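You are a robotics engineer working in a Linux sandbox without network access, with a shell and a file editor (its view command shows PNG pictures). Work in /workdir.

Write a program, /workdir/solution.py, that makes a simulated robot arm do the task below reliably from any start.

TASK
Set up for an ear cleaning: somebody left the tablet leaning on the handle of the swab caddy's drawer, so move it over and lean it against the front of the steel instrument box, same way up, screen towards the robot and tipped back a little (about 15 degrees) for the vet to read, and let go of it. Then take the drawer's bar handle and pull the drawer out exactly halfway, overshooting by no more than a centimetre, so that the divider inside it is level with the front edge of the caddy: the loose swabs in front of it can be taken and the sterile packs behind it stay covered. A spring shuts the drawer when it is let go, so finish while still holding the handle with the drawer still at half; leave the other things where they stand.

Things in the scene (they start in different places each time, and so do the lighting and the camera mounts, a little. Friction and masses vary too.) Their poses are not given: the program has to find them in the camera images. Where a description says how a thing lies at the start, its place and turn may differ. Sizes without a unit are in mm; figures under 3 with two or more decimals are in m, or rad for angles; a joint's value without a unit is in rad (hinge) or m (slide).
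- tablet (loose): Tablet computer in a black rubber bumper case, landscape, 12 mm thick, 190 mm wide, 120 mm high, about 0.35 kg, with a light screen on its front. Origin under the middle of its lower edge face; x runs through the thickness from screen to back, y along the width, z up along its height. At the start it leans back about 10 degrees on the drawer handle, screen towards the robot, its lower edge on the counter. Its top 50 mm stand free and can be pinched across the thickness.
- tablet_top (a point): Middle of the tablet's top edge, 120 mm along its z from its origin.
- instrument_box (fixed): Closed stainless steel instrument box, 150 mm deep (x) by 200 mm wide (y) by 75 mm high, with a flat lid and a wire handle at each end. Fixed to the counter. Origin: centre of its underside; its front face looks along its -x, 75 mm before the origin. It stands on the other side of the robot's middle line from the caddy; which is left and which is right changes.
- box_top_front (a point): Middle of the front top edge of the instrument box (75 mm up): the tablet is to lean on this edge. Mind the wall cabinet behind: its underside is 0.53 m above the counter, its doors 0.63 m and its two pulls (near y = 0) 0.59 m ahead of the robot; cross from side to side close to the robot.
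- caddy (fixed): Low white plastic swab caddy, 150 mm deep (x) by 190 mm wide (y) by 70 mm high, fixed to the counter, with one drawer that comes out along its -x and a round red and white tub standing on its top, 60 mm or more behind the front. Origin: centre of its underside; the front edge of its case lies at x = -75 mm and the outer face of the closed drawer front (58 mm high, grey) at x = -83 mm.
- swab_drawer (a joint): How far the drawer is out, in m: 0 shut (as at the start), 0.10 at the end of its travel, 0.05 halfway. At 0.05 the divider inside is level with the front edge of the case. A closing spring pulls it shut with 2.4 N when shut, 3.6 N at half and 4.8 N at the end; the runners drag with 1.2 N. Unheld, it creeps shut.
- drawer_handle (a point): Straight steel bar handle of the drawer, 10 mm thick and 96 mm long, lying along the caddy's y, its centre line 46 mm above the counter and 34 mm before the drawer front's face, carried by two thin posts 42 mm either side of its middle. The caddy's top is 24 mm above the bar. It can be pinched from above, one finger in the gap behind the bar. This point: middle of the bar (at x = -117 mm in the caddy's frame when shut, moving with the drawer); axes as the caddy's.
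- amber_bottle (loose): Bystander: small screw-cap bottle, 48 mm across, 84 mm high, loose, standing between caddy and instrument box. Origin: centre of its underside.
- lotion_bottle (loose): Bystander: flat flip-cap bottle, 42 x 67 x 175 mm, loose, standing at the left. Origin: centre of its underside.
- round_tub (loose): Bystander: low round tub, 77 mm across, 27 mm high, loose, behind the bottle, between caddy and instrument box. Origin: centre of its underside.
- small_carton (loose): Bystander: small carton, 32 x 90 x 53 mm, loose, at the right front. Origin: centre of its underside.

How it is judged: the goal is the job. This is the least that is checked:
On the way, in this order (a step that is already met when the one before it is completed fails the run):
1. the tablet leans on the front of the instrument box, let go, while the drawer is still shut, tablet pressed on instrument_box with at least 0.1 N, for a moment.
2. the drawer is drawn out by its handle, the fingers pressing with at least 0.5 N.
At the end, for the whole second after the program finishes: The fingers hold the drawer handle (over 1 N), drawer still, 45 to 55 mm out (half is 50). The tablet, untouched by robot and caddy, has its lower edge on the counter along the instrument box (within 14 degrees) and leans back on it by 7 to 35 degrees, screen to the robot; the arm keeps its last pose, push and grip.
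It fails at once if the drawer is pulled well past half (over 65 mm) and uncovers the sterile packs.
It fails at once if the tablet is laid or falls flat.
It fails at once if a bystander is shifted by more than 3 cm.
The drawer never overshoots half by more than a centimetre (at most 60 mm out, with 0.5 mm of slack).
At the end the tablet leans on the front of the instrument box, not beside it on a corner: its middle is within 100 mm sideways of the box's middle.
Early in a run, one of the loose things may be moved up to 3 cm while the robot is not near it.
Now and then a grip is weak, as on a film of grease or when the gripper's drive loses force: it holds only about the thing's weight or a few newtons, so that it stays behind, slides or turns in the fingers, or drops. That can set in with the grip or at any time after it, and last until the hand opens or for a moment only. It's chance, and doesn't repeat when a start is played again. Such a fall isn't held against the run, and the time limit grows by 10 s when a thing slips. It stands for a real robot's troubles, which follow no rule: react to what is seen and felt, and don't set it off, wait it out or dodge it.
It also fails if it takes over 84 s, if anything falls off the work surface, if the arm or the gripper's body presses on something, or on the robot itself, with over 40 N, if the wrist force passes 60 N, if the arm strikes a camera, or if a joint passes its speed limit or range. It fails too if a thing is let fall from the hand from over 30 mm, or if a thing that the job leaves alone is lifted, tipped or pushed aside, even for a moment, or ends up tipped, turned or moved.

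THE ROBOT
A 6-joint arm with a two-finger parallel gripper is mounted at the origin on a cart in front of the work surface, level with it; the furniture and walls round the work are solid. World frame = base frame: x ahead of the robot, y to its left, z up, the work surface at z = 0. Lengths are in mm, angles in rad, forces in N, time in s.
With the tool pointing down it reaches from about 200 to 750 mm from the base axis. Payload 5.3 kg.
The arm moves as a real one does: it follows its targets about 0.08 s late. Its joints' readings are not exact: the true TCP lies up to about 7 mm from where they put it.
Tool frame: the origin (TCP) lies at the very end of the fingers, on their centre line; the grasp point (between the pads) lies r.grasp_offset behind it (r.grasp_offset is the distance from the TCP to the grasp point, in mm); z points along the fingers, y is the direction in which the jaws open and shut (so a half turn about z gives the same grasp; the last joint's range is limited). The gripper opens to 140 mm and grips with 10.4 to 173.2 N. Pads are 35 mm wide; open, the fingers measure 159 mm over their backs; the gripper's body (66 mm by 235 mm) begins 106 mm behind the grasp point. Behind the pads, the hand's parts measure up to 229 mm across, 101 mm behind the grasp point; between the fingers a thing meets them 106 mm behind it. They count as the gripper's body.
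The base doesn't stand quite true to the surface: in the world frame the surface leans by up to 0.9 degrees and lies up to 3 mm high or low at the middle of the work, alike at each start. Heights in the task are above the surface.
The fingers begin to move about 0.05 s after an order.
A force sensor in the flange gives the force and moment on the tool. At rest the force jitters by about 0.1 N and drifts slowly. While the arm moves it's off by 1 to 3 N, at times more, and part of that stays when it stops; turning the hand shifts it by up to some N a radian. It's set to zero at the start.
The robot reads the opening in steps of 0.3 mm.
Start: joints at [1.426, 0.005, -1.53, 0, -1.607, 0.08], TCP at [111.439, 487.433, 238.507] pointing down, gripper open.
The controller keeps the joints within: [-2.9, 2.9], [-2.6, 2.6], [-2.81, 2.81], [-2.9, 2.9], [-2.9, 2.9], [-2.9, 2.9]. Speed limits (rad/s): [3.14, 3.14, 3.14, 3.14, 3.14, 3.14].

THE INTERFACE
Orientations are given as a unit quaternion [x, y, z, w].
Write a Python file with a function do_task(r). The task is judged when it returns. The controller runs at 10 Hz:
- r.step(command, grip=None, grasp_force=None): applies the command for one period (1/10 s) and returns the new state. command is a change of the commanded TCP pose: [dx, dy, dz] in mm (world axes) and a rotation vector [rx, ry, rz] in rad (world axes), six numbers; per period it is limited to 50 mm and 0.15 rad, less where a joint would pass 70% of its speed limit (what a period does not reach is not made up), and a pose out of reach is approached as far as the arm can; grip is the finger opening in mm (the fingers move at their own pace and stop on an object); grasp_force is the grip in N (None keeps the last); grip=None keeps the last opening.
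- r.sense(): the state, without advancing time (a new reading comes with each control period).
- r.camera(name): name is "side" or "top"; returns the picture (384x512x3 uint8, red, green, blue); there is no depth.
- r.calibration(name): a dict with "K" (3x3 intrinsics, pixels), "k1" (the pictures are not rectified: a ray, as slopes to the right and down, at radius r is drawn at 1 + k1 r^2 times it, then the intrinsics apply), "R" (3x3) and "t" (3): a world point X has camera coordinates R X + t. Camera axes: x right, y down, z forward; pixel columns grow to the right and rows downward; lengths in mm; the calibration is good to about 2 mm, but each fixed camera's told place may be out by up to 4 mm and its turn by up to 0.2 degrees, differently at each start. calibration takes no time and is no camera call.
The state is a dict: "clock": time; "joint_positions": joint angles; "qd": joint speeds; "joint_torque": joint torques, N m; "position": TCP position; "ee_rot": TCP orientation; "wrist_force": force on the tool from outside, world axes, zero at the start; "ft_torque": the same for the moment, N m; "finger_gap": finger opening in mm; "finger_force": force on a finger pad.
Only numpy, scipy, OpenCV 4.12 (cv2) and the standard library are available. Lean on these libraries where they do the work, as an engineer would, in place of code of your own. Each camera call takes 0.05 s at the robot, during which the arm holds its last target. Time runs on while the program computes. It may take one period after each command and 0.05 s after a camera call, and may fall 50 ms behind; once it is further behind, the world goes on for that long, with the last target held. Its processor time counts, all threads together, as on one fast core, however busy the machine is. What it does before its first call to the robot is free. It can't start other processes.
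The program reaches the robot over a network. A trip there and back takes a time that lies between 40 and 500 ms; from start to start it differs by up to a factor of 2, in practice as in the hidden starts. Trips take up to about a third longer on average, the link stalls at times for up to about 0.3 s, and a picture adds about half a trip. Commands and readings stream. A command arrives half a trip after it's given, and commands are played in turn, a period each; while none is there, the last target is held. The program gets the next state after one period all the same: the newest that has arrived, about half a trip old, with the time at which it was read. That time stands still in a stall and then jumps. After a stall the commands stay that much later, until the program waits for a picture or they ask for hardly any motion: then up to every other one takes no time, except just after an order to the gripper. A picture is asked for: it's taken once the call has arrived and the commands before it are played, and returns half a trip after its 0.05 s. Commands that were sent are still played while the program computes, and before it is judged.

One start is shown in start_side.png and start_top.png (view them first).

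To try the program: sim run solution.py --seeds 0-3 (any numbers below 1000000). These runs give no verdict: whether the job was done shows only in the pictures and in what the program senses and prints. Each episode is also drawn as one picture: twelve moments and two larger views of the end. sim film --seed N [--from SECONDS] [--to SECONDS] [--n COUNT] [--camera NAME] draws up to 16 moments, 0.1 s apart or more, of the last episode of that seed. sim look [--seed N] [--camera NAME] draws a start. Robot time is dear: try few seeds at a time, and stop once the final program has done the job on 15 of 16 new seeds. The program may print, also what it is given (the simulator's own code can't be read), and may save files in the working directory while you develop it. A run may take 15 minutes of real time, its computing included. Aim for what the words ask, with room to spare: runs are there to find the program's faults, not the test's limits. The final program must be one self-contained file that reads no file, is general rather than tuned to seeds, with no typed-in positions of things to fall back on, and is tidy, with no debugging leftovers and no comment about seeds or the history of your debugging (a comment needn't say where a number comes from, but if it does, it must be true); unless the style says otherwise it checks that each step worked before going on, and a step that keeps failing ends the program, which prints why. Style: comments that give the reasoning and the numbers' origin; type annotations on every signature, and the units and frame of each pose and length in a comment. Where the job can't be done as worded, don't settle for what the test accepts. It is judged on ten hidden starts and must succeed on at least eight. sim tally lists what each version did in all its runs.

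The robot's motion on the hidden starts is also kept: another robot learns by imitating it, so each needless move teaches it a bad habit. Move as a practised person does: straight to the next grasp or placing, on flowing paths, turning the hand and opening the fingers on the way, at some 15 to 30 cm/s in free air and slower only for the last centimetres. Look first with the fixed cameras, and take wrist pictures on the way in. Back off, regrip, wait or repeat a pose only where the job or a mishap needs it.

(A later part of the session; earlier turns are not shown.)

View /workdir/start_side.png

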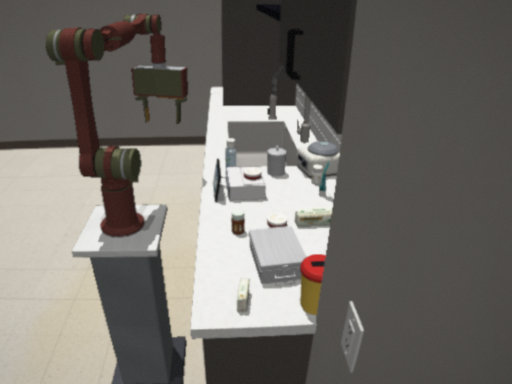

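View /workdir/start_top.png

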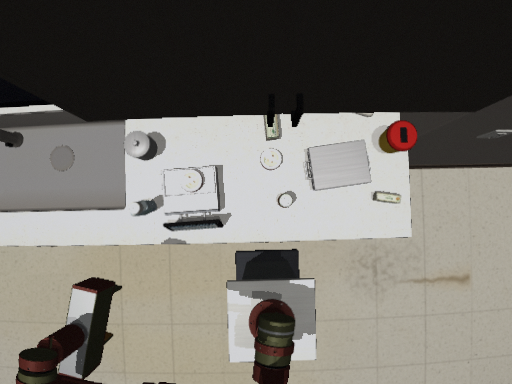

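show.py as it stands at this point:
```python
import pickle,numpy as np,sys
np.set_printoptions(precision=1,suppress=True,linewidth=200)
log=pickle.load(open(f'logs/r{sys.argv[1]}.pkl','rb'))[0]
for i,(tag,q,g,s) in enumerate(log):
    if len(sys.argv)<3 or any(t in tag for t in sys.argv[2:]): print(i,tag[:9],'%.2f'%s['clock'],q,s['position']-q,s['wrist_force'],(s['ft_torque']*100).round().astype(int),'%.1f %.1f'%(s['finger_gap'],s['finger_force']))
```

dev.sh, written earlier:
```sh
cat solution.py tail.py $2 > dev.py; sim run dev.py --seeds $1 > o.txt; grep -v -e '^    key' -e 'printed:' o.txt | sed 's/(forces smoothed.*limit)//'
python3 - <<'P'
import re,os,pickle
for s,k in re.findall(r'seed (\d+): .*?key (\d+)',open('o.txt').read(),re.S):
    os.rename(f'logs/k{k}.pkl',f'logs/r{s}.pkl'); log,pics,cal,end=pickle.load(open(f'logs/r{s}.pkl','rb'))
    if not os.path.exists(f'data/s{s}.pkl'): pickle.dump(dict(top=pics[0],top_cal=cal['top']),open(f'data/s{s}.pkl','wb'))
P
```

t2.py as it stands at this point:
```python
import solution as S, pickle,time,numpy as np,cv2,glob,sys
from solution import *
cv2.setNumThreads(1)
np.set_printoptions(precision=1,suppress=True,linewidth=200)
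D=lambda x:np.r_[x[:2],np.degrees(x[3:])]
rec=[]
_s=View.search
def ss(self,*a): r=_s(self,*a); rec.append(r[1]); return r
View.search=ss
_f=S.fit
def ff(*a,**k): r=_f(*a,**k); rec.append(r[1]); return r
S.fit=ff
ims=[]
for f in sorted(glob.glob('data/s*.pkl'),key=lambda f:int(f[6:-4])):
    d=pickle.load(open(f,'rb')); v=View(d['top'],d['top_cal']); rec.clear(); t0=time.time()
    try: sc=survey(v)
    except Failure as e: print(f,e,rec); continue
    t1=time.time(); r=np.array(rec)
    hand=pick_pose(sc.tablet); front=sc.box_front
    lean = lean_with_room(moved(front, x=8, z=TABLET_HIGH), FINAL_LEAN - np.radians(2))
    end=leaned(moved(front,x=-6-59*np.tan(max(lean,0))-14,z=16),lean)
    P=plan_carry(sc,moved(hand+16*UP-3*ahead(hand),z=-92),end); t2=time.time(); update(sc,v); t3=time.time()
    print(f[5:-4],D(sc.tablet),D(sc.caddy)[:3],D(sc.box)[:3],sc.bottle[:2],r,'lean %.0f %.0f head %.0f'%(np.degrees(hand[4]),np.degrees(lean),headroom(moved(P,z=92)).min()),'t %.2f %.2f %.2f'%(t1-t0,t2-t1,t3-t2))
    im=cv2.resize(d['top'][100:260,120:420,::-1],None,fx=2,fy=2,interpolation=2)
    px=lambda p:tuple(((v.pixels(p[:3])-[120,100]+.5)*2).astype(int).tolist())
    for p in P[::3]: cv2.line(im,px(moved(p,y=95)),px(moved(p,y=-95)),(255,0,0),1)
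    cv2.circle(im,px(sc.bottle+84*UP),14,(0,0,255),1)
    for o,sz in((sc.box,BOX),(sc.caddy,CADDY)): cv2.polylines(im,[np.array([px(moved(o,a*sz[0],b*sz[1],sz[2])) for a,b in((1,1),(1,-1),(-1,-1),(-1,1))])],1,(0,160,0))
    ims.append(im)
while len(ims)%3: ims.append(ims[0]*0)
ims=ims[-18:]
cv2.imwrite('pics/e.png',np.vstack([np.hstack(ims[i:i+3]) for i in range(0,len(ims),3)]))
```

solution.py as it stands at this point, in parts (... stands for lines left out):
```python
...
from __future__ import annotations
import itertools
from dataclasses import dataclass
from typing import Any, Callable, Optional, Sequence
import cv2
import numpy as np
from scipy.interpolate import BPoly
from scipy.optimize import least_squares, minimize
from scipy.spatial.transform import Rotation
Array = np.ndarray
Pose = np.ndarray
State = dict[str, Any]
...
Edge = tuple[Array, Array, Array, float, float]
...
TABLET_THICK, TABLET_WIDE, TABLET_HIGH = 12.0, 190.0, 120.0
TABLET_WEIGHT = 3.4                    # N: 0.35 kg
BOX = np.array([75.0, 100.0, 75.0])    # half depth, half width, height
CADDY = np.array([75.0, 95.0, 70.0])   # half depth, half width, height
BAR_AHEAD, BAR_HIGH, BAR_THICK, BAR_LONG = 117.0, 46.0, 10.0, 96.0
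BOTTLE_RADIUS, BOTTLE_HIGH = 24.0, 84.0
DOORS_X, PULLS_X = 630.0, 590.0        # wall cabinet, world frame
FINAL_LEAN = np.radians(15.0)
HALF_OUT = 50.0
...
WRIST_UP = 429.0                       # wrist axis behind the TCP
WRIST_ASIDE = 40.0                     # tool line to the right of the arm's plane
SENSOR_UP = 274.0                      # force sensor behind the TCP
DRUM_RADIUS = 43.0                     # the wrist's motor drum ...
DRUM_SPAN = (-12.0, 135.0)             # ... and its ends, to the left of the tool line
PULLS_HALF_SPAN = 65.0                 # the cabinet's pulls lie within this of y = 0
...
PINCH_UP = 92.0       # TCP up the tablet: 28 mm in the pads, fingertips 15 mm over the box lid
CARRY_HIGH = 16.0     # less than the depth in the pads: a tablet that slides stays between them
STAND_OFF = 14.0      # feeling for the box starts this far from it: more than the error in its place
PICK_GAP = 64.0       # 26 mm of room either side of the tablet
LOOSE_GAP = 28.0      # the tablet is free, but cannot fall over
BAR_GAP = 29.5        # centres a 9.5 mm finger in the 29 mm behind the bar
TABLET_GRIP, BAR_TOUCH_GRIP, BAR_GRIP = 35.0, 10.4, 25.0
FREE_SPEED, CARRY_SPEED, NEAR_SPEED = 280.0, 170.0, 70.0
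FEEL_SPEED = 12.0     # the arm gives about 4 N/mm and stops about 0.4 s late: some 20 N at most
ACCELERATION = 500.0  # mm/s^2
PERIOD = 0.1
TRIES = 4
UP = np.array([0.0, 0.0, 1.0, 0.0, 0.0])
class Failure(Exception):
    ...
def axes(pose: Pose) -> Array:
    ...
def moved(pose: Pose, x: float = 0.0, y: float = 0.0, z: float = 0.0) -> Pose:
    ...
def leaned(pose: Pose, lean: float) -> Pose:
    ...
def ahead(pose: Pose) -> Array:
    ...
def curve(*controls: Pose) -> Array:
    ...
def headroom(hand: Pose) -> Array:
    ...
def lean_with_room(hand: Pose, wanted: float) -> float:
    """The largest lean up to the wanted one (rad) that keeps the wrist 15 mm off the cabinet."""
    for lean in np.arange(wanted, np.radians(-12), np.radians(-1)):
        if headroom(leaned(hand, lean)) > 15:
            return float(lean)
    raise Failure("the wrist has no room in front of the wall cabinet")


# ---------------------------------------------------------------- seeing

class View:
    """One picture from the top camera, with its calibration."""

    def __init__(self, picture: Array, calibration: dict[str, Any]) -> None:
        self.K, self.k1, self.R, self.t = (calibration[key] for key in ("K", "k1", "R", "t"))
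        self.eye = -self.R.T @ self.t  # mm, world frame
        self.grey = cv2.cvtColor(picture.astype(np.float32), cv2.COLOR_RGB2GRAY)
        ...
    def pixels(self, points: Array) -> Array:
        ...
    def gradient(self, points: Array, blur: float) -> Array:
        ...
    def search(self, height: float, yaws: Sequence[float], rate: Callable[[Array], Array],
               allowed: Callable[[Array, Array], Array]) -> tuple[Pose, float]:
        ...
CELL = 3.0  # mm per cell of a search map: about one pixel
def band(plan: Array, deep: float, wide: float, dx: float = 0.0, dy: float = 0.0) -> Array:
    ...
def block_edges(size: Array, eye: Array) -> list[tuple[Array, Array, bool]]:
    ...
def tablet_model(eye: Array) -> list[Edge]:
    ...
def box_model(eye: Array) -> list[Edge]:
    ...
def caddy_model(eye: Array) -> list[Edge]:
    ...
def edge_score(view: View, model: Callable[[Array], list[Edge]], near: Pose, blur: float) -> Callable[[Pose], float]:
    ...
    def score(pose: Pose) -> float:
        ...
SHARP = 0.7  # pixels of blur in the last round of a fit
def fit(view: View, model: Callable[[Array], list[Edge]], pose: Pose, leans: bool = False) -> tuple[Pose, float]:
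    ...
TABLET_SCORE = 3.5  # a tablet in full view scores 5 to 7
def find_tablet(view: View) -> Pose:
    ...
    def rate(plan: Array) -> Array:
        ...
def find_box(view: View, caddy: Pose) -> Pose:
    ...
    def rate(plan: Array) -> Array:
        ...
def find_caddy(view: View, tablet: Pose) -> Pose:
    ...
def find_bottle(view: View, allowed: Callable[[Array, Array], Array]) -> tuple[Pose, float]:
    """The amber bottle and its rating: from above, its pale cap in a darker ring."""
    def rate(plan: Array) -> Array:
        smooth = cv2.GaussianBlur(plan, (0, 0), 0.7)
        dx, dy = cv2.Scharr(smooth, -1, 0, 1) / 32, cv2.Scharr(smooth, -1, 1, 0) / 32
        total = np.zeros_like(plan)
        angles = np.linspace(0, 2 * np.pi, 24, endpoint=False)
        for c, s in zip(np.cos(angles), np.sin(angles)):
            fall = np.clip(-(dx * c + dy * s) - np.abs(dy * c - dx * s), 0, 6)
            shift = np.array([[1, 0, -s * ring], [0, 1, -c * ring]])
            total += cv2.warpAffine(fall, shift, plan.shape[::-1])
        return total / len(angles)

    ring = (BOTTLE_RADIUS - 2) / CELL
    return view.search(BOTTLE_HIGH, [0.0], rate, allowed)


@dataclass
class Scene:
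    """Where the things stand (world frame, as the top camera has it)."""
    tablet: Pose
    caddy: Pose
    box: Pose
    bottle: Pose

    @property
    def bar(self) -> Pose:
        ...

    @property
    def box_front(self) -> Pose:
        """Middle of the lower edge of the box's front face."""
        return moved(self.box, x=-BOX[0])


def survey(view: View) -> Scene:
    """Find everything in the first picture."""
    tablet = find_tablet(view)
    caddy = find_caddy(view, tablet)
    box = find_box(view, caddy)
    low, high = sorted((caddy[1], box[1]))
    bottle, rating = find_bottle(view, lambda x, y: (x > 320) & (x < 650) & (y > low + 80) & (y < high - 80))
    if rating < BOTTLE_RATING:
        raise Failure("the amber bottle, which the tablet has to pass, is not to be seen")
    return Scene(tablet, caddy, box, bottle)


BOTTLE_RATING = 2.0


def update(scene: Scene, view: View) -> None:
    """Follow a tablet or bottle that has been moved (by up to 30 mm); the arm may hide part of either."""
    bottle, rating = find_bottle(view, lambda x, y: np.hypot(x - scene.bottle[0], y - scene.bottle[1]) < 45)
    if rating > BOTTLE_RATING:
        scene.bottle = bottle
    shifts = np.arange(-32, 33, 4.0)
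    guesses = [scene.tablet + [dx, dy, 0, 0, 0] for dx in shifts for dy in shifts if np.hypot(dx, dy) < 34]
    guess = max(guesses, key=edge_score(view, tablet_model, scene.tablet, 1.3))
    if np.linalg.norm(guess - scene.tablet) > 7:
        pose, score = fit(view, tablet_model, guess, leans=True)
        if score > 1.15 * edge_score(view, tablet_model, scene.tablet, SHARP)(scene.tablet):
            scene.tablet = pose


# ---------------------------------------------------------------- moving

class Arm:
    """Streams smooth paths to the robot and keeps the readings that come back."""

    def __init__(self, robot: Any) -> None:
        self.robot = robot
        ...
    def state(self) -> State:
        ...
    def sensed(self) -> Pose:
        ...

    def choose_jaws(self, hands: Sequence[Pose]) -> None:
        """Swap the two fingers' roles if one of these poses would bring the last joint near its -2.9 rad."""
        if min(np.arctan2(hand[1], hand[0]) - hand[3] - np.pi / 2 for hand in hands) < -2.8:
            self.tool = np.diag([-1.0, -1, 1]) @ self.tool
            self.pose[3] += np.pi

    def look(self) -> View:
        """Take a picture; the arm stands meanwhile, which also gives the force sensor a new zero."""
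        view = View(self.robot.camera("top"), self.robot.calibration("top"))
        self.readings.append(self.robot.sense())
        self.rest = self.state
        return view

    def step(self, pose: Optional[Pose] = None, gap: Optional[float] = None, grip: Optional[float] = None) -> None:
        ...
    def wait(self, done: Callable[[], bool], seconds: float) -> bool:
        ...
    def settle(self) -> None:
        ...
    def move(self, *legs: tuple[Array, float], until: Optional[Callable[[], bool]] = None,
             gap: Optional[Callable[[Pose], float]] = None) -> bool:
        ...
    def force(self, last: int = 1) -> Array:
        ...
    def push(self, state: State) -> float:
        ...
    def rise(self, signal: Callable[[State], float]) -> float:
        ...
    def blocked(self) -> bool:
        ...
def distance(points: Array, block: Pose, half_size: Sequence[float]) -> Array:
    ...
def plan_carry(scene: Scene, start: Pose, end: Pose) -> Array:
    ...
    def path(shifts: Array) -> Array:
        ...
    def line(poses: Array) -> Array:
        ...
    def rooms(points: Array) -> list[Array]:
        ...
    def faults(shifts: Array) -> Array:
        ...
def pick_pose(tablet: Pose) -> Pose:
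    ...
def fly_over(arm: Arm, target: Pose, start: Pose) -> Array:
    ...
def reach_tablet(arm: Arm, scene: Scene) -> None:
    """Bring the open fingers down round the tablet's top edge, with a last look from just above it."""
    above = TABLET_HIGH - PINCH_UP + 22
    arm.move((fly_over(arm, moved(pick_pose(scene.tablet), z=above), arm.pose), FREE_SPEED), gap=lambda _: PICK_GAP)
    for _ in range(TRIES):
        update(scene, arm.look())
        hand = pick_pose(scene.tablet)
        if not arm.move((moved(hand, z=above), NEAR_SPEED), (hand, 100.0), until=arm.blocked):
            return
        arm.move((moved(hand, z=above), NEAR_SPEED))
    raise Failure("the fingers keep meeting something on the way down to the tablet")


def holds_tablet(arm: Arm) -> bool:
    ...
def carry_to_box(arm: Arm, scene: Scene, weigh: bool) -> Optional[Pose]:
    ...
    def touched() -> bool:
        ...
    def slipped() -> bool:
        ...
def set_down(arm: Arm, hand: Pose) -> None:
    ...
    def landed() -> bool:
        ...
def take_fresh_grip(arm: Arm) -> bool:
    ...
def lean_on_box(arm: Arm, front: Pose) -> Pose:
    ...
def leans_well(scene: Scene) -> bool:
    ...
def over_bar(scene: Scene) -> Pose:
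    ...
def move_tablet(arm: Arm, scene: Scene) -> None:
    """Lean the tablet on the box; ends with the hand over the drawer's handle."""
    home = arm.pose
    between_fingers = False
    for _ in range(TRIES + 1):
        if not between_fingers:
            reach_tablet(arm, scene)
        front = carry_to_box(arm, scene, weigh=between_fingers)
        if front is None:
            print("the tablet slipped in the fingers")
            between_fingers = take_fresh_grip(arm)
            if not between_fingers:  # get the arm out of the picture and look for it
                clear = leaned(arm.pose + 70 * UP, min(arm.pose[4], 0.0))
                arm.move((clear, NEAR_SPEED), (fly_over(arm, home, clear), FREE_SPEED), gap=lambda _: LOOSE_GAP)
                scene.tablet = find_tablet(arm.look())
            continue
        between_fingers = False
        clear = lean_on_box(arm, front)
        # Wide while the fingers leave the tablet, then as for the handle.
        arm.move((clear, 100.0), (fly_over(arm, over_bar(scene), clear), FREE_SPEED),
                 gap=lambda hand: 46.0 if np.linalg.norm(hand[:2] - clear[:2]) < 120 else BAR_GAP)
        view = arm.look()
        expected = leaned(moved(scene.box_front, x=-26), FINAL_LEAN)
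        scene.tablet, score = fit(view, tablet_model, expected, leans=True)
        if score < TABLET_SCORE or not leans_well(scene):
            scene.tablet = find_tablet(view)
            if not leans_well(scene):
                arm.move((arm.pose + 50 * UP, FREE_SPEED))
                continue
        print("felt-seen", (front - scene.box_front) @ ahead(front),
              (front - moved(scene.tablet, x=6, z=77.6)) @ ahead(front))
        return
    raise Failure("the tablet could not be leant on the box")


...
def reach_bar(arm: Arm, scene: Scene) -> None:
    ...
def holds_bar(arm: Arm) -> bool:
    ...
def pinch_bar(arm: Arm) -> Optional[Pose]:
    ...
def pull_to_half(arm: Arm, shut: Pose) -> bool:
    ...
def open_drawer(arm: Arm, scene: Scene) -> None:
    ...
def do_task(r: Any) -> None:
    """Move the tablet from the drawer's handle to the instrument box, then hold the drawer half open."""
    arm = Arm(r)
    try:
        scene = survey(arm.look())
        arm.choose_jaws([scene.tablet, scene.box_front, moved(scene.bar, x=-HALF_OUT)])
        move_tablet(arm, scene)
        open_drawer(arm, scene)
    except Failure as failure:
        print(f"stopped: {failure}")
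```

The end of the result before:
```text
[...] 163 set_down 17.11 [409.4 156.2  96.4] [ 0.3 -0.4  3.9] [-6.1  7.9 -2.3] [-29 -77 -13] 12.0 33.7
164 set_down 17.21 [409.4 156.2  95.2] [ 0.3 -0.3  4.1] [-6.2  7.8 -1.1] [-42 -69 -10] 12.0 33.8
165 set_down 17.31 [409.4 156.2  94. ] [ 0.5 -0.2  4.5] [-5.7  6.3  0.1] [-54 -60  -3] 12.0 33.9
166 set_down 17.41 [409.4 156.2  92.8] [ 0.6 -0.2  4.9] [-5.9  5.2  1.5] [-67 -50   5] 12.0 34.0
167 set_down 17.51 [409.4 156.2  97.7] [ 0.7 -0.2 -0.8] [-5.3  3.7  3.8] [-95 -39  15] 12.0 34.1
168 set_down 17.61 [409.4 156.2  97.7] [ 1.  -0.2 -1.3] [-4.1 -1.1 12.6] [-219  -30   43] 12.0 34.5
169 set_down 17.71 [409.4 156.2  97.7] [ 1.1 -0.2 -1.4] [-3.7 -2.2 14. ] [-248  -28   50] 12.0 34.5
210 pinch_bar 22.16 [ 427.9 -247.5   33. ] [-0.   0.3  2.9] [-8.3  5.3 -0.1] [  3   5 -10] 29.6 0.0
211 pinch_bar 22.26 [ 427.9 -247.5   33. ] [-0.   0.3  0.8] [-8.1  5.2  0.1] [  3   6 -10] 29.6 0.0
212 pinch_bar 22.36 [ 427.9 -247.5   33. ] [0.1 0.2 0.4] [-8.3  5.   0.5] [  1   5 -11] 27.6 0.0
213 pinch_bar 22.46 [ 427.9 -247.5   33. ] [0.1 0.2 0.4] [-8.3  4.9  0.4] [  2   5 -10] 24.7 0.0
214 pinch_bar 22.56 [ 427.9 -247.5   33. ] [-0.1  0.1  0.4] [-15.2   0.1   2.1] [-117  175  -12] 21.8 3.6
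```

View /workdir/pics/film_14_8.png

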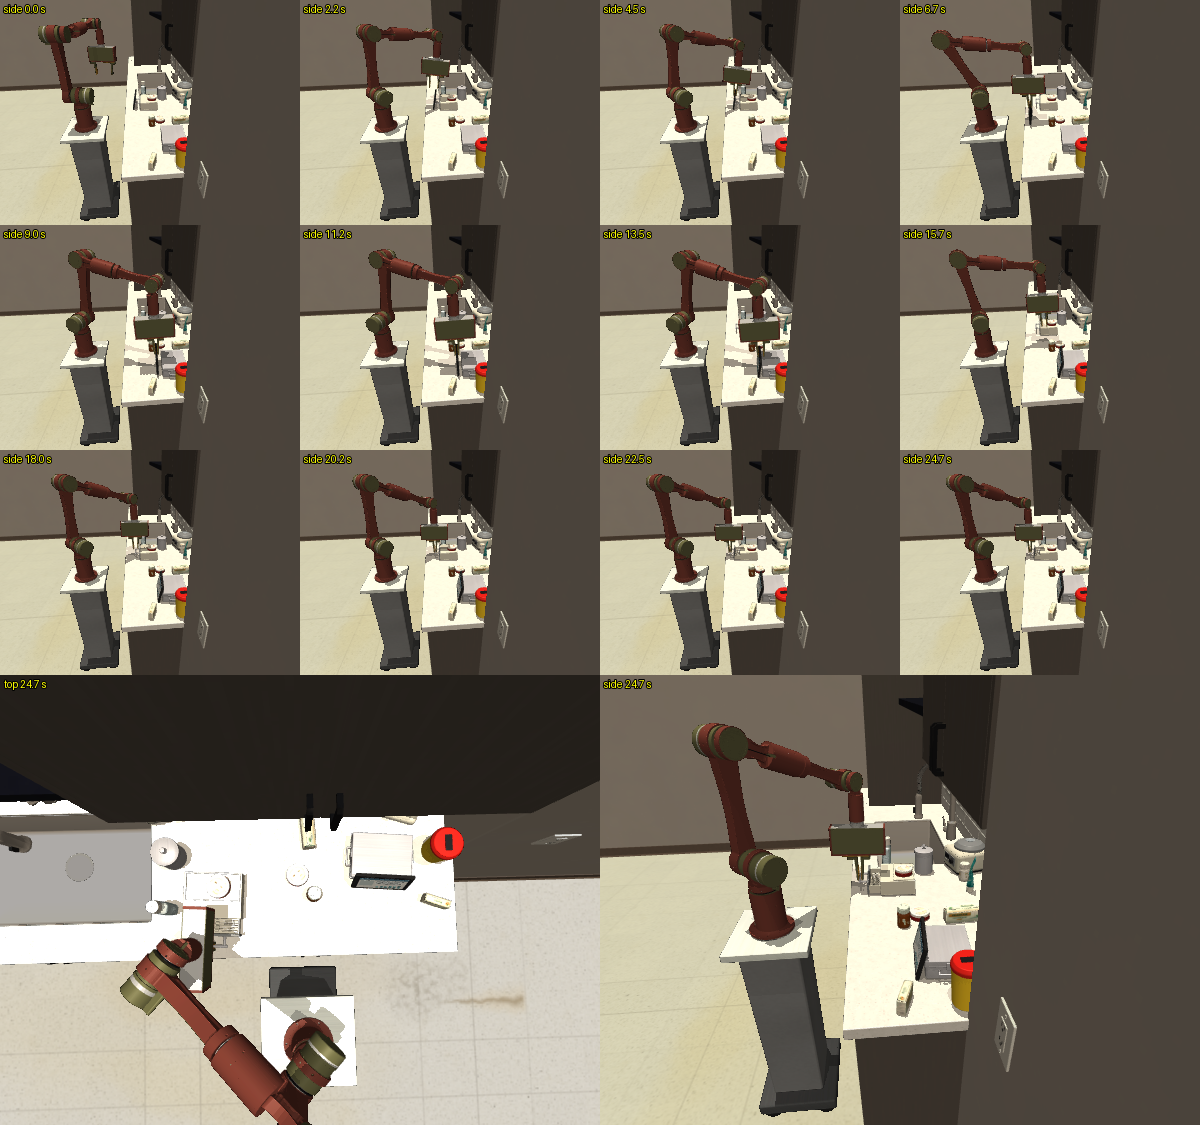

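```bash
cd /workdir; python3 - <<'E'
import pickle,cv2,numpy as np
rows=[]
for s in(1,8):
    log,pics,cal,end=pickle.load(open(f'logs/r{s}.pkl','rb'))
    rows.append(np.hstack([cv2.resize(p[90:290,110:430,::-1],None,fx=2,fy=2,interpolation=2) for p in(pics[1],pics[2],end['top'])]))
cv2.imwrite('pics/e.png',np.vstack(rows))
E
python3 show.py 1 reach_tab pull| cut -c1-120 | awk 'NR%2==0'
```

View /workdir/pics/e.png

```text
1 reach_tab 0.57 [117.8 472.3 238.5] [-6.5 14.9 -0.4] [ 0.   0.1 -0. ] [-1 -1  0] 140.4 0.0
3 reach_tab 0.77 [131.8 440.2 238.9] [-17.1  38.3  -0.9] [-0.1  1.6 -0.6] [4 2 0] 103.0 0.0
5 reach_tab 0.97 [152.4 392.7 238.4] [-25.5  59.3   0.4] [-0.   0.8 -0.1] [2 1 1] 65.3 0.0
7 reach_tab 1.17 [174.7 341.4 236.7] [-30.1  69.8   2.2] [-2.4 -0.1 -1. ] [4 3 1] 64.0 0.0
9 reach_tab 1.37 [196.9 290.1 234.1] [-29.7  70.2   3.9] [-1.1  0.3  1.4] [-1  0  2] 64.0 0.0
11 reach_tab 1.57 [219.2 238.8 230.5] [-29.3  70.2   5.1] [-2.8  0.1 -0.6] [0 1 2] 64.0 0.0
13 reach_tab 1.76 [241.5 187.6 226.2] [-30.5  74.    6.4] [-4.8 -0.1  0.2] [9 7 1] 64.0 0.0
15 reach_tab 1.97 [263.7 136.5 221.3] [-29.3  72.4   7.3] [-4.5  1.5  0.7] [5 6 3] 64.0 0.0
17 reach_tab 2.17 [285.9  85.4 215.6] [-28.8  72.3   8.2] [-4.4  1.  -1. ] [10  5  0] 64.0 0.0
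19 reach_tab 2.37 [308.1  34.3 209.3] [-30.7  70.6   9.5] [-5.   1.2  0.1] [15  1  0] 64.0 0.0
21 reach_tab 2.57 [330.2 -16.6 202.2] [-32.3  69.9  11.5] [-6.2  1.5 -0.4] [15  1 -2] 64.0 0.0
23 reach_tab 2.77 [352.3 -67.5 194.3] [-34.8  69.7   9.6] [-8.3  2.1  1.1] [19 -1 -3] 64.0 0.0
25 reach_tab 2.97 [ 374.3 -118.1  185.3] [-34.8  70.3  11.3] [-8.7  2.7  0.6] [20 -3 -5] 64.0 0.0
27 reach_tab 3.17 [ 396.2 -168.6  174.7] [-34.6  70.7  13.7] [-8.2  3.5  0.7] [22 -7 -6] 64.0 0.0
29 reach_tab 3.37 [ 416.  -214.1  162.4] [-32.2  66.3  16.6] [-9.1  4.3 -0. ] [ 24 -13  -7] 64.0 0.0
31 reach_tab 3.57 [ 428.6 -243.2  150.3] [-23.7  47.5  17.3] [-9.   4.1 -0.7] [ 16 -20  -8] 64.0 0.0
33 reach_tab 3.77 [ 432.7 -252.6  141.6] [-12.4  21.4  13.8] [-7.8  5.8 -0.3] [ 13 -25 -10] 64.0 0.0
35 reach_tab 4.29 [ 436.6 -257.   140.4] [-4.   4.8  0.8] [-8.3  6.   0.3] [ 23 -22 -10] 64.0 0.0
37 reach_tab 4.51 [ 445.7 -266.9  140. ] [-11.7  12.4   1.3] [-9.6  6.8  0.6] [ 33  -5 -13] 64.0 0.0
39 reach_tab 4.71 [ 455.2 -277.2  139.6] [-13.1  10.8   1.8] [-7.8  4.8  0. ] [ 16 -18 -10] 64.0 0.0
41 reach_tab 4.91 [ 464.7 -287.5  139.1] [-12.5  12.6   1.2] [-8.6  5.5  0.2] [ 19 -18 -11] 64.0 0.0
43 reach_tab 5.10 [ 472.4 -296.3  135.9] [-11.  12.   4.] [-8.   6.4  0.4] [ 16 -16  -9] 64.0 0.0
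45 reach_tab 5.31 [ 472.1 -298.3  118.6] [-1.4  4.2 19.6] [-8.4  5.8  0.9] [ 12 -17 -10] 64.0 0.0
47 reach_tab 5.51 [ 470.7 -299.2   99.3] [ 5.6 -0.3 29.1] [-7.5  5.2  1.9] [  8 -19 -10] 64.0 0.0
49 reach_tab 5.70 [ 469.9 -299.7   89.4] [ 3.1  0.5 18.1] [-8.6  5.2  0.1] [ 13 -12 -11] 64.0 0.0
215 pull_to_h 22.66 [ 423.1 -250.9   33. ] [4.  2.9 0.3] [-27.8  -3.5  15. ] [-235  528  -13] 19.5 10.4
217 pull_to_h 22.86 [ 419.9 -253.2   33. ] [ 5.2  3.6 -0.5] [-25.2  -3.3  21.6] [-257  492   -8] 14.3 10.3
219 pull_to_h 23.06 [ 416.5 -255.5   33. ] [ 4.7  3.4 -1.4] [-6.3  8.7 16.6] [ 74 -62 -11] 9.8 10.4
221 pull_to_h 23.25 [ 406.7 -262.4   33. ] [13.3  9.3 -1.4] [-5.8 10.3 18.3] [127 -51 -16] 9.8 25.0
223 pull_to_h 23.46 [ 395.5 -270.3   33. ] [16.1 11.5 -1.5] [-6. 10. 17.] [118 -59 -18] 9.8 25.0
225 pull_to_h 23.66 [ 387.9 -275.6   33. ] [12.5  9.1 -1.6] [-6.2  9.7 16.1] [128 -61 -17] 9.8 25.0
227 pull_to_h 23.85 [ 383.4 -278.7   33. ] [ 7.9  6.  -1.7] [-5.6  9.3 16. ] [126 -60 -17] 9.8 25.0
229 pull_to_h 24.06 [ 382.1 -279.6   33. ] [ 3.5  3.  -1.7] [-6.1 10.2 14.8] [132 -59 -17] 9.8 25.0
231 pull_to_h 24.25 [ 382.1 -279.6   33. ] [ 1.   1.3 -1.7] [-6.1 10.1 15.9] [126 -59 -18] 9.8 25.0
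233 pull_to_h 24.46 [ 382.1 -279.6   33. ] [ 0.8  1.1 -1.7] [-6.3 10.2 15.6] [125 -61 -19] 9.8 25.0
235 pull_to_h 24.66 [ 382.1 -279.6   33. ] [ 0.8  1.1 -1.7] [-6.1 10.1 15.5] [126 -61 -17] 9.8 25.0
```

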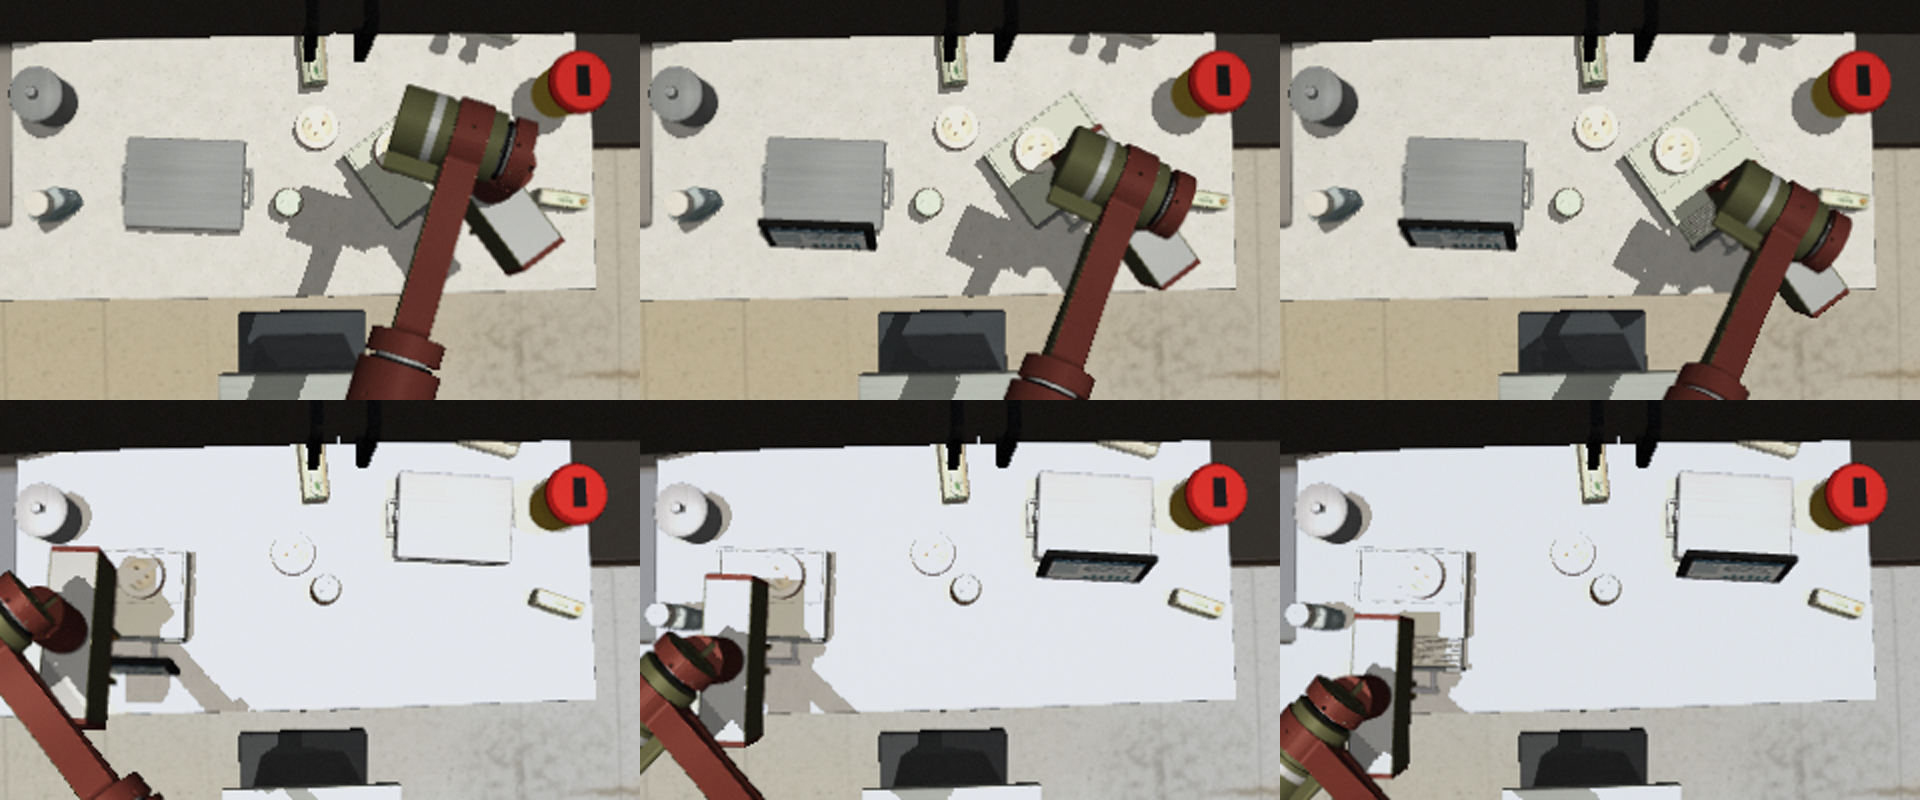

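```bash
cd /workdir; python3 - <<'E'
s=open('solution.py').read()
def rep(a,b):
    global s
    assert s.count(a)==1,a
    s=s.replace(a,b)
a=s.index('def update(scene'); b=s.index('# ---------------------------------------------------------------- moving')
s=s[:a]+'''def update(scene: Scene, top: View, side: View) -> None:
    """Follow a bottle or tablet that has been moved (by up to 30 mm) while the hand came over.

    The arm now hides the tablet from above, so it is compared with the earlier side picture.
    """
    bottle, rating = find_bottle(top, lambda x, y: np.hypot(x - scene.bottle[0], y - scene.bottle[1]) < 45)
    if rating > BOTTLE_RATING:
        scene.bottle = bottle
    before, first_score = fit(scene.side, tablet_model, scene.tablet, leans=True)
    stayed = edge_score(side, tablet_model, before, SHARP)(before)
    print("stayed", stayed / first_score, (before - scene.tablet)[:2])
    if stayed > 0.6 * first_score:
        return
    shifts = np.arange(-32, 33, 4.0)
    guesses = [before + [dx, dy, 0, 0, 0] for dx in shifts for dy in shifts if np.hypot(dx, dy) < 34]
    now, score = fit(side, tablet_model, max(guesses, key=edge_score(side, tablet_model, before, 1.3)), leans=True)
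    if score > max(0.6 * first_score, 1.25 * stayed) and np.linalg.norm((now - before)[:2]) < 45:
        print("the tablet has been moved")
        scene.tablet, scene.side = scene.tablet + now - before, side


'''+s[b:]
rep('''    bottle: Pose

''','''    bottle: Pose
    side: View  # a side picture with the tablet at its pose here

''')
rep('def survey(view: View)','def survey(view: View, side: View)')
rep('return Scene(tablet, caddy, box, bottle)','return Scene(tablet, caddy, box, bottle, side)')
rep('def look(self) -> View','def look(self, camera: str) -> View')
rep('self.robot.camera("top"), self.robot.calibration("top")','self.robot.camera(camera), self.robot.calibration(camera)')
rep('update(scene, arm.look())','update(scene, arm.look("top"), arm.look("side"))')
rep('scene.tablet = find_tablet(arm.look())','scene.tablet, scene.side = find_tablet(arm.look("top")), arm.look("side")')
rep('view = arm.look()','view = arm.look("top")')
rep('''                arm.move((arm.pose + 50 * UP, FREE_SPEED))
''','''                scene.side = arm.look("side")
                arm.move((arm.pose + 50 * UP, FREE_SPEED))
''')
rep('survey(arm.look())','survey(arm.look("top"), arm.look("side"))')
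rep('One picture from the top camera','One picture from a fixed camera')
open('solution.py','w').write(s)
E
sed -i 's/survey(v)/survey(v,v)/; s/update(sc,v); //' t2.py
bash dev.sh 1-4
```

```text
seed 1: ran (23.97 s, 0.23 s of it while the program computed)
  peaks : {'wrist_N': 34.05, 'joint_speed': 0.34}
    stayed 0.8437181098753834 [  4.99516465 -10.82531061]
    tablet: leans 13.8 deg, turned -0.1 deg, 2.9 mm off the box's edge, 3 mm off its middle
    felt-seen 0.8073976809088667 3.0542872277900206
    bar felt-seen -5.797913388867448
    drawer: held 48.8 mm out, pulling back with 4.5 N
seed 2: ran (23.37 s, 0.4 s of it while the program computed)
  peaks : {'wrist_N': 35.78, 'joint_speed': 0.22}
    stayed 0.9775608240694763 [-3.98107732  6.8738764 ]
    tablet: leans 13.9 deg, turned 0.0 deg, 3.6 mm off the box's edge, -2 mm off its middle
    felt-seen -7.259555498791524 -4.286030221753763
    bar felt-seen -4.569583601794162
    drawer: held 49.9 mm out, pulling back with 4.4 N
seed 3: ran (25.67 s, 0.17 s of it while the program computed)
  peaks : {'wrist_N': 28.39, 'joint_speed': 0.32}
    stayed 0.8220383630108098 [ 2.55535283 -3.66794998]
    tablet: leans 14.7 deg, turned 0.3 deg, 4.7 mm off the box's edge, 3 mm off its middle
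    felt-seen -3.1052905520452088 0.8860340025799062
    bar felt-seen -5.199542440847638
    drawer: held 49.5 mm out, pulling back with 4.6 N
seed 4: ran (25.02 s, 0.25 s of it while the program computed)
  peaks : {'wrist_N': 30.37, 'joint_speed': 0.22}
    stayed 0.9427857364936828 [ 1.21097811 -5.76853343]
    tablet: leans 13.5 deg, turned 0.3 deg, 2.9 mm off the box's edge, 0 mm off its middle
    felt-seen 1.2222359091769475 3.4964973802586203
    bar felt-seen 2.5403185513324424
    drawer: held 49.5 mm out, pulling back with 4.6 N
seed 1 drawn, picture: /workdir/pics/film_19_1.png
seed 2 drawn, picture: /workdir/pics/film_19_2.png
seed 3 drawn, picture: /workdir/pics/film_19_3.png
seed 4 drawn, picture: /workdir/pics/film_19_4.png
4 run
```

```bash
cd /workdir; cat > ev.py <<'E'
import pickle,sys,cv2,numpy as np
from solution import *
rows=[]
for s in sys.argv[1:]:
    log,pics,cal,end=pickle.load(open(f'logs/r{s}.pkl','rb'))
    t0,s0=View(pics[0],cal['top']),View(pics[1],cal['side']); sc=survey(t0,s0); t1,s1=View(end['top'],cal['top']),View(end['side'],cal['side'])
    cs=fit(s0,caddy_model,sc.caddy)[0]
    # plan views in the caddy frame at the height of the drawer front's top, shut and at the end
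    x,y=np.meshgrid(np.arange(-40,-190,-.5),np.arange(115,-115,-.5),indexing='ij'); ims=[]
    for v,im,c in((t0,pics[0],sc.caddy),(t1,end['top'],sc.caddy),(s0,pics[1],cs),(s1,end['side'],cs)):
        P=np.dstack([x,y,np.full_like(x,63)])@axes(c).T+c[:3]; o=cv2.remap(im[:,:,::-1].copy(),v.pixels(P),None,cv2.INTER_CUBIC)
        d=0 if v in(t0,s0) else 50
        if d: o=cv2.convertScaleAbs(o,alpha=1.2)
        for xx in(-75-d,-83-d):
            for k in range(0,460,20): cv2.line(o,(k,(-40-xx)*2),(k+5,(-40-xx)*2),(0,0,255))
        ims.append(o)
    cv2.putText(ims[0],s,(5,25),0,1,(255,0,0),2); rows.append(np.hstack(ims))
cv2.imwrite('pics/e.png',np.vstack(rows))
E
python3 ev.py 1 2 3 4; python3 show.py 2 set_down pinch pull | cut -c1-130
```

View /workdir/pics/e.png

```text
78 set_down 9.81 [ 475.9 -150.8  107.7] [0.6 0.4 0.4] [-13.5   2.9   5. ] [100 395   2] 12.0 35.4
79 set_down 9.90 [ 472.1 -149.8  107.4] [ 5.2 -0.9  0.6] [-17.4   3.4   8. ] [125 519   2] 12.3 36.3
80 set_down 10.01 [ 468.3 -148.7  107. ] [10.  -2.2  0.9] [-18.4   6.3  10.8] [213 574   4] 12.7 36.4
81 set_down 10.10 [ 464.4 -147.7  106.7] [13.7 -3.2  1.3] [-17.2   6.1   9.5] [206 547   3] 12.7 36.2
82 set_down 10.19 [ 460.6 -146.6  106.4] [15.1 -3.7  1.2] [-6.8  2.1 -0.3] [ 92 205   6] 12.0 34.7
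83 set_down 10.31 [ 457.6 -145.8  106.1] [14.8 -3.8  0.9] [ 1.5 -0.9 -4.5] [  1 -10  -1] 11.7 34.6
84 set_down 10.41 [ 456.3 -145.5  106. ] [10.9 -3.   0.6] [ 0.  -0.6 -4.2] [3 2 0] 11.7 34.6
85 set_down 10.51 [ 456.2 -145.4  106. ] [ 6.3 -1.9  0.4] [-0.2 -0.3 -4.4] [5 5 0] 11.7 34.6
86 set_down 10.59 [ 456.2 -145.4  104.8] [ 3.1 -1.2  1.7] [-0.1 -0.6 -4.4] [ 4  6 -1] 11.7 34.6
87 set_down 10.71 [ 456.2 -145.4  103.6] [ 0.7 -0.6  3. ] [ 0.8  0.3 -4.3] [4 8 1] 11.7 34.6
88 set_down 10.81 [ 456.2 -145.4  102.4] [ 0.2 -0.5  4.2] [ 0.7 -0.1 -3.9] [5 1 0] 11.7 34.6
89 set_down 10.91 [ 456.2 -145.4  101.2] [ 0.2 -0.5  4.7] [ 0.6 -0.9 -4.3] [ 3  1 -1] 11.7 34.6
90 set_down 11.01 [ 456.2 -145.4  100. ] [ 0.2 -0.5  4.9] [ 0.6 -1.  -4. ] [ 4  2 -2] 11.7 34.6
91 set_down 11.11 [ 456.2 -145.4   98.8] [ 0.2 -0.5  5.3] [ 0.3 -0.5 -3.8] [ 3  1 -1] 11.7 34.6
92 set_down 11.21 [ 456.2 -145.4   97.6] [ 0.3 -0.5  5.6] [ 0.4 -0.7 -3.7] [ 5  0 -1] 11.7 34.6
93 set_down 11.30 [ 456.2 -145.4   96.4] [ 0.3 -0.9  6.1] [ 0.1 -0.4 -3.4] [ 2  1 -1] 11.7 34.6
94 set_down 11.41 [ 456.2 -145.4   95.2] [ 0.6 -0.7  6.4] [ 0.  -0.6 -3.4] [ 4  0 -2] 11.7 34.6
95 set_down 11.50 [ 456.2 -145.4   94. ] [ 0.7 -0.5  6.7] [ 0.1 -1.  -3.3] [ 2 -2  0] 11.7 34.6
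96 set_down 11.61 [ 456.2 -145.4   92.8] [ 0.6 -0.3  6. ] [-0.3 -0.  -4.2] [5 2 0] 11.7 34.6
97 set_down 11.71 [ 456.2 -145.4   91.6] [ 0.3 -0.2  5.3] [ 0.2 -0.7 -4. ] [4 1 0] 11.7 34.6
98 set_down 11.81 [ 456.2 -145.4   90.4] [ 0.2 -0.2  4.8] [ 0.8 -0.7 -3.4] [ 3  0 -1] 11.7 34.6
99 set_down 11.91 [ 456.2 -145.4   89.2] [ 0.1 -0.1  4.5] [ 0.5 -0.3 -3.6] [4 0 0] 11.7 34.6
100 set_down 12.01 [ 456.2 -145.4   88. ] [ 0.1 -0.1  4.4] [ 0.1 -0.7 -2. ] [-9  6 -1] 11.7 34.6
101 set_down 12.11 [ 456.2 -145.4   86.8] [ 0.4 -0.4  5.4] [-3.4 -6.7 10.6] [-141  110   -1] 12.0 34.6
102 set_down 12.21 [ 456.2 -145.4   92.2] [ 0.9 -0.6 -0.1] [-4.2 -4.5 19.8] [-72 147  -5] 12.0 34.7
103 set_down 12.31 [ 456.2 -145.4   92.2] [ 1.5 -0.8 -0.1] [-5.6 -4.3 29. ] [-66 193  -5] 12.0 34.9
104 set_down 12.41 [ 456.2 -145.4   92.2] [ 2.  -0.9 -0.1] [-6.8 -4.1 35.3] [-64 221  -5] 12.0 35.1
150 pinch_bar 17.43 [438.6 231.7  33. ] [-0.   0.4  7.6] [-0.1 -0.6 -0.7] [2 3 0] 29.6 0.0
151 pinch_bar 17.51 [438.6 231.7  33. ] [-0.   0.4  4.5] [ 0.4 -0.6 -0.9] [0 0 0] 29.6 0.0
152 pinch_bar 17.62 [438.6 231.7  33. ] [-0.1  0.3  1.2] [ 0.3 -0.9 -0.2] [ 1  0 -1] 29.6 0.0
153 pinch_bar 17.73 [438.6 231.7  33. ] [-0.1  0.3  0.4] [-0.1 -0.6 -0.1] [-2  0  0] 28.6 0.0
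154 pinch_bar 17.82 [438.6 231.7  33. ] [0.  0.4 0.4] [ 0.  -0.3  0.1] [ 0  0 -1] 26.0 0.0
155 pinch_bar 17.93 [438.6 231.7  33. ] [-0.   0.4  0.4] [-0.2 -0.6  0.2] [ 1  1 -1] 23.1 0.0
156 pinch_bar 18.02 [438.6 231.7  33. ] [0.  0.4 0.4] [-0.1 -0.6  0.3] [-1  0  0] 20.5 0.0
157 pinch_bar 18.12 [438.6 231.7  33. ] [-0.8  0.7  0.2] [-23.5   2.2  17.5] [ 70 613  11] 17.2 10.8
158 pull_to_h 18.23 [434.3 233.2  33. ] [ 3.2 -0.5  0.1] [-22.3  -1.7  21.5] [-31 609  13] 16.6 10.4
159 pull_to_h 18.32 [431.6 234.1  33. ] [ 5.8 -1.4  0.1] [-22.5  -2.3  22.5] [-49 615  13] 16.6 10.4
160 pull_to_h 18.43 [430.6 234.4  33. ] [ 6.9 -1.7  0. ] [-22.7  -2.5  22.4] [-53 615  13] 16.6 10.4
161 pull_to_h 18.51 [430.5 234.4  33. ] [ 6.8 -1.7 -0.1] [-19.6  -0.4  20.5] [  5 564  11] 16.2 10.2
162 pull_to_h 18.62 [426.7 235.7  33. ] [ 7.2 -1.7 -1.7] [ 4.2 -3.  13.7] [-62 -99   5] 9.8 12.1
163 pull_to_h 18.73 [421.5 237.4  33. ] [10.5 -2.8 -1.7] [ 3.  -3.4 14.5] [-79 -70   9] 9.8 10.4
164 pull_to_h 18.82 [415.3 239.5  33. ] [15.7 -4.5 -1.7] [ 2.9 -2.9 14.5] [-73 -72  11] 9.8 10.4
165 pull_to_h 18.93 [408.7 241.7  33. ] [21.8 -6.6 -1.7] [ 4.7 -2.5 14.1] [ -59 -101   16] 9.8 24.9
166 pull_to_h 18.97 [402.3 243.8  33. ] [27.1 -8.4 -1.7] [ 4.4 -1.  13.4] [ -33 -106   18] 9.8 25.0
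167 pull_to_h 18.97 [397.1 245.6  33. ] [ 32.3 -10.1  -1.7] [ 4.4 -1.  13.4] [ -33 -106   18] 9.8 25.0
168 pull_to_h 19.23 [393.5 246.8  33. ] [22.6 -6.9 -1.8] [ 4.5 -3.5 13.5] [ -75 -104   17] 9.8 25.0
169 pull_to_h 19.32 [390.7 247.7  33. ] [18.8 -5.6 -1.9] [ 4.5 -2.9 12.3] [ -67 -107   18] 9.8 25.0
170 pull_to_h 19.43 [388.3 248.5  33. ] [14.4 -4.1 -1.9] [ 4.2 -2.4 10.5] [ -61 -108   17] 9.8 25.0
171 pull_to_h 19.52 [387.1 248.9  33. ] [10.8 -3.  -2. ] [ 3.8 -2.6 10.6] [ -53 -109   16] 9.8 25.0
172 pull_to_h 19.62 [386.8 249.   33. ] [ 7.5 -1.9 -2. ] [ 3.4 -2.8 10.7] [ -55 -114   15] 9.8 25.0
173 pull_to_h 19.73 [386.8 249.   33. ] [ 4.3 -0.8 -2. ] [ 4.4 -3.2 10.5] [ -52 -115   15] 9.8 25.0
174 pull_to_h 19.82 [386.8 249.   33. ] [ 2. -0. -2.] [ 4.5 -2.3 10.1] [ -49 -112   16] 9.8 25.0
175 pull_to_h 19.93 [386.8 249.   33. ] [ 0.7  0.4 -2.1] [ 4.2 -2.   9.6] [ -48 -111   16] 9.8 25.0
176 pull_to_h 20.02 [386.8 249.   33. ] [ 0.3  0.5 -2.1] [ 4.8 -2.1  9.8] [ -48 -114   16] 9.8 25.0
177 pull_to_h 20.12 [386.8 249.   33. ] [ 0.3  0.5 -2.1] [ 4.8 -2.2  9.4] [ -47 -114   16] 9.8 25.0
178 pull_to_h 20.23 [386.8 249.   33. ] [ 0.3  0.5 -2.1] [ 4.8 -2.   9.5] [ -47 -114   17] 9.8 25.0
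179 pull_to_h 20.32 [386.8 249.   33. ] [ 0.3  0.5 -2.1] [ 4.7 -2.1  9.6] [ -47 -113   16] 9.8 25.0
```

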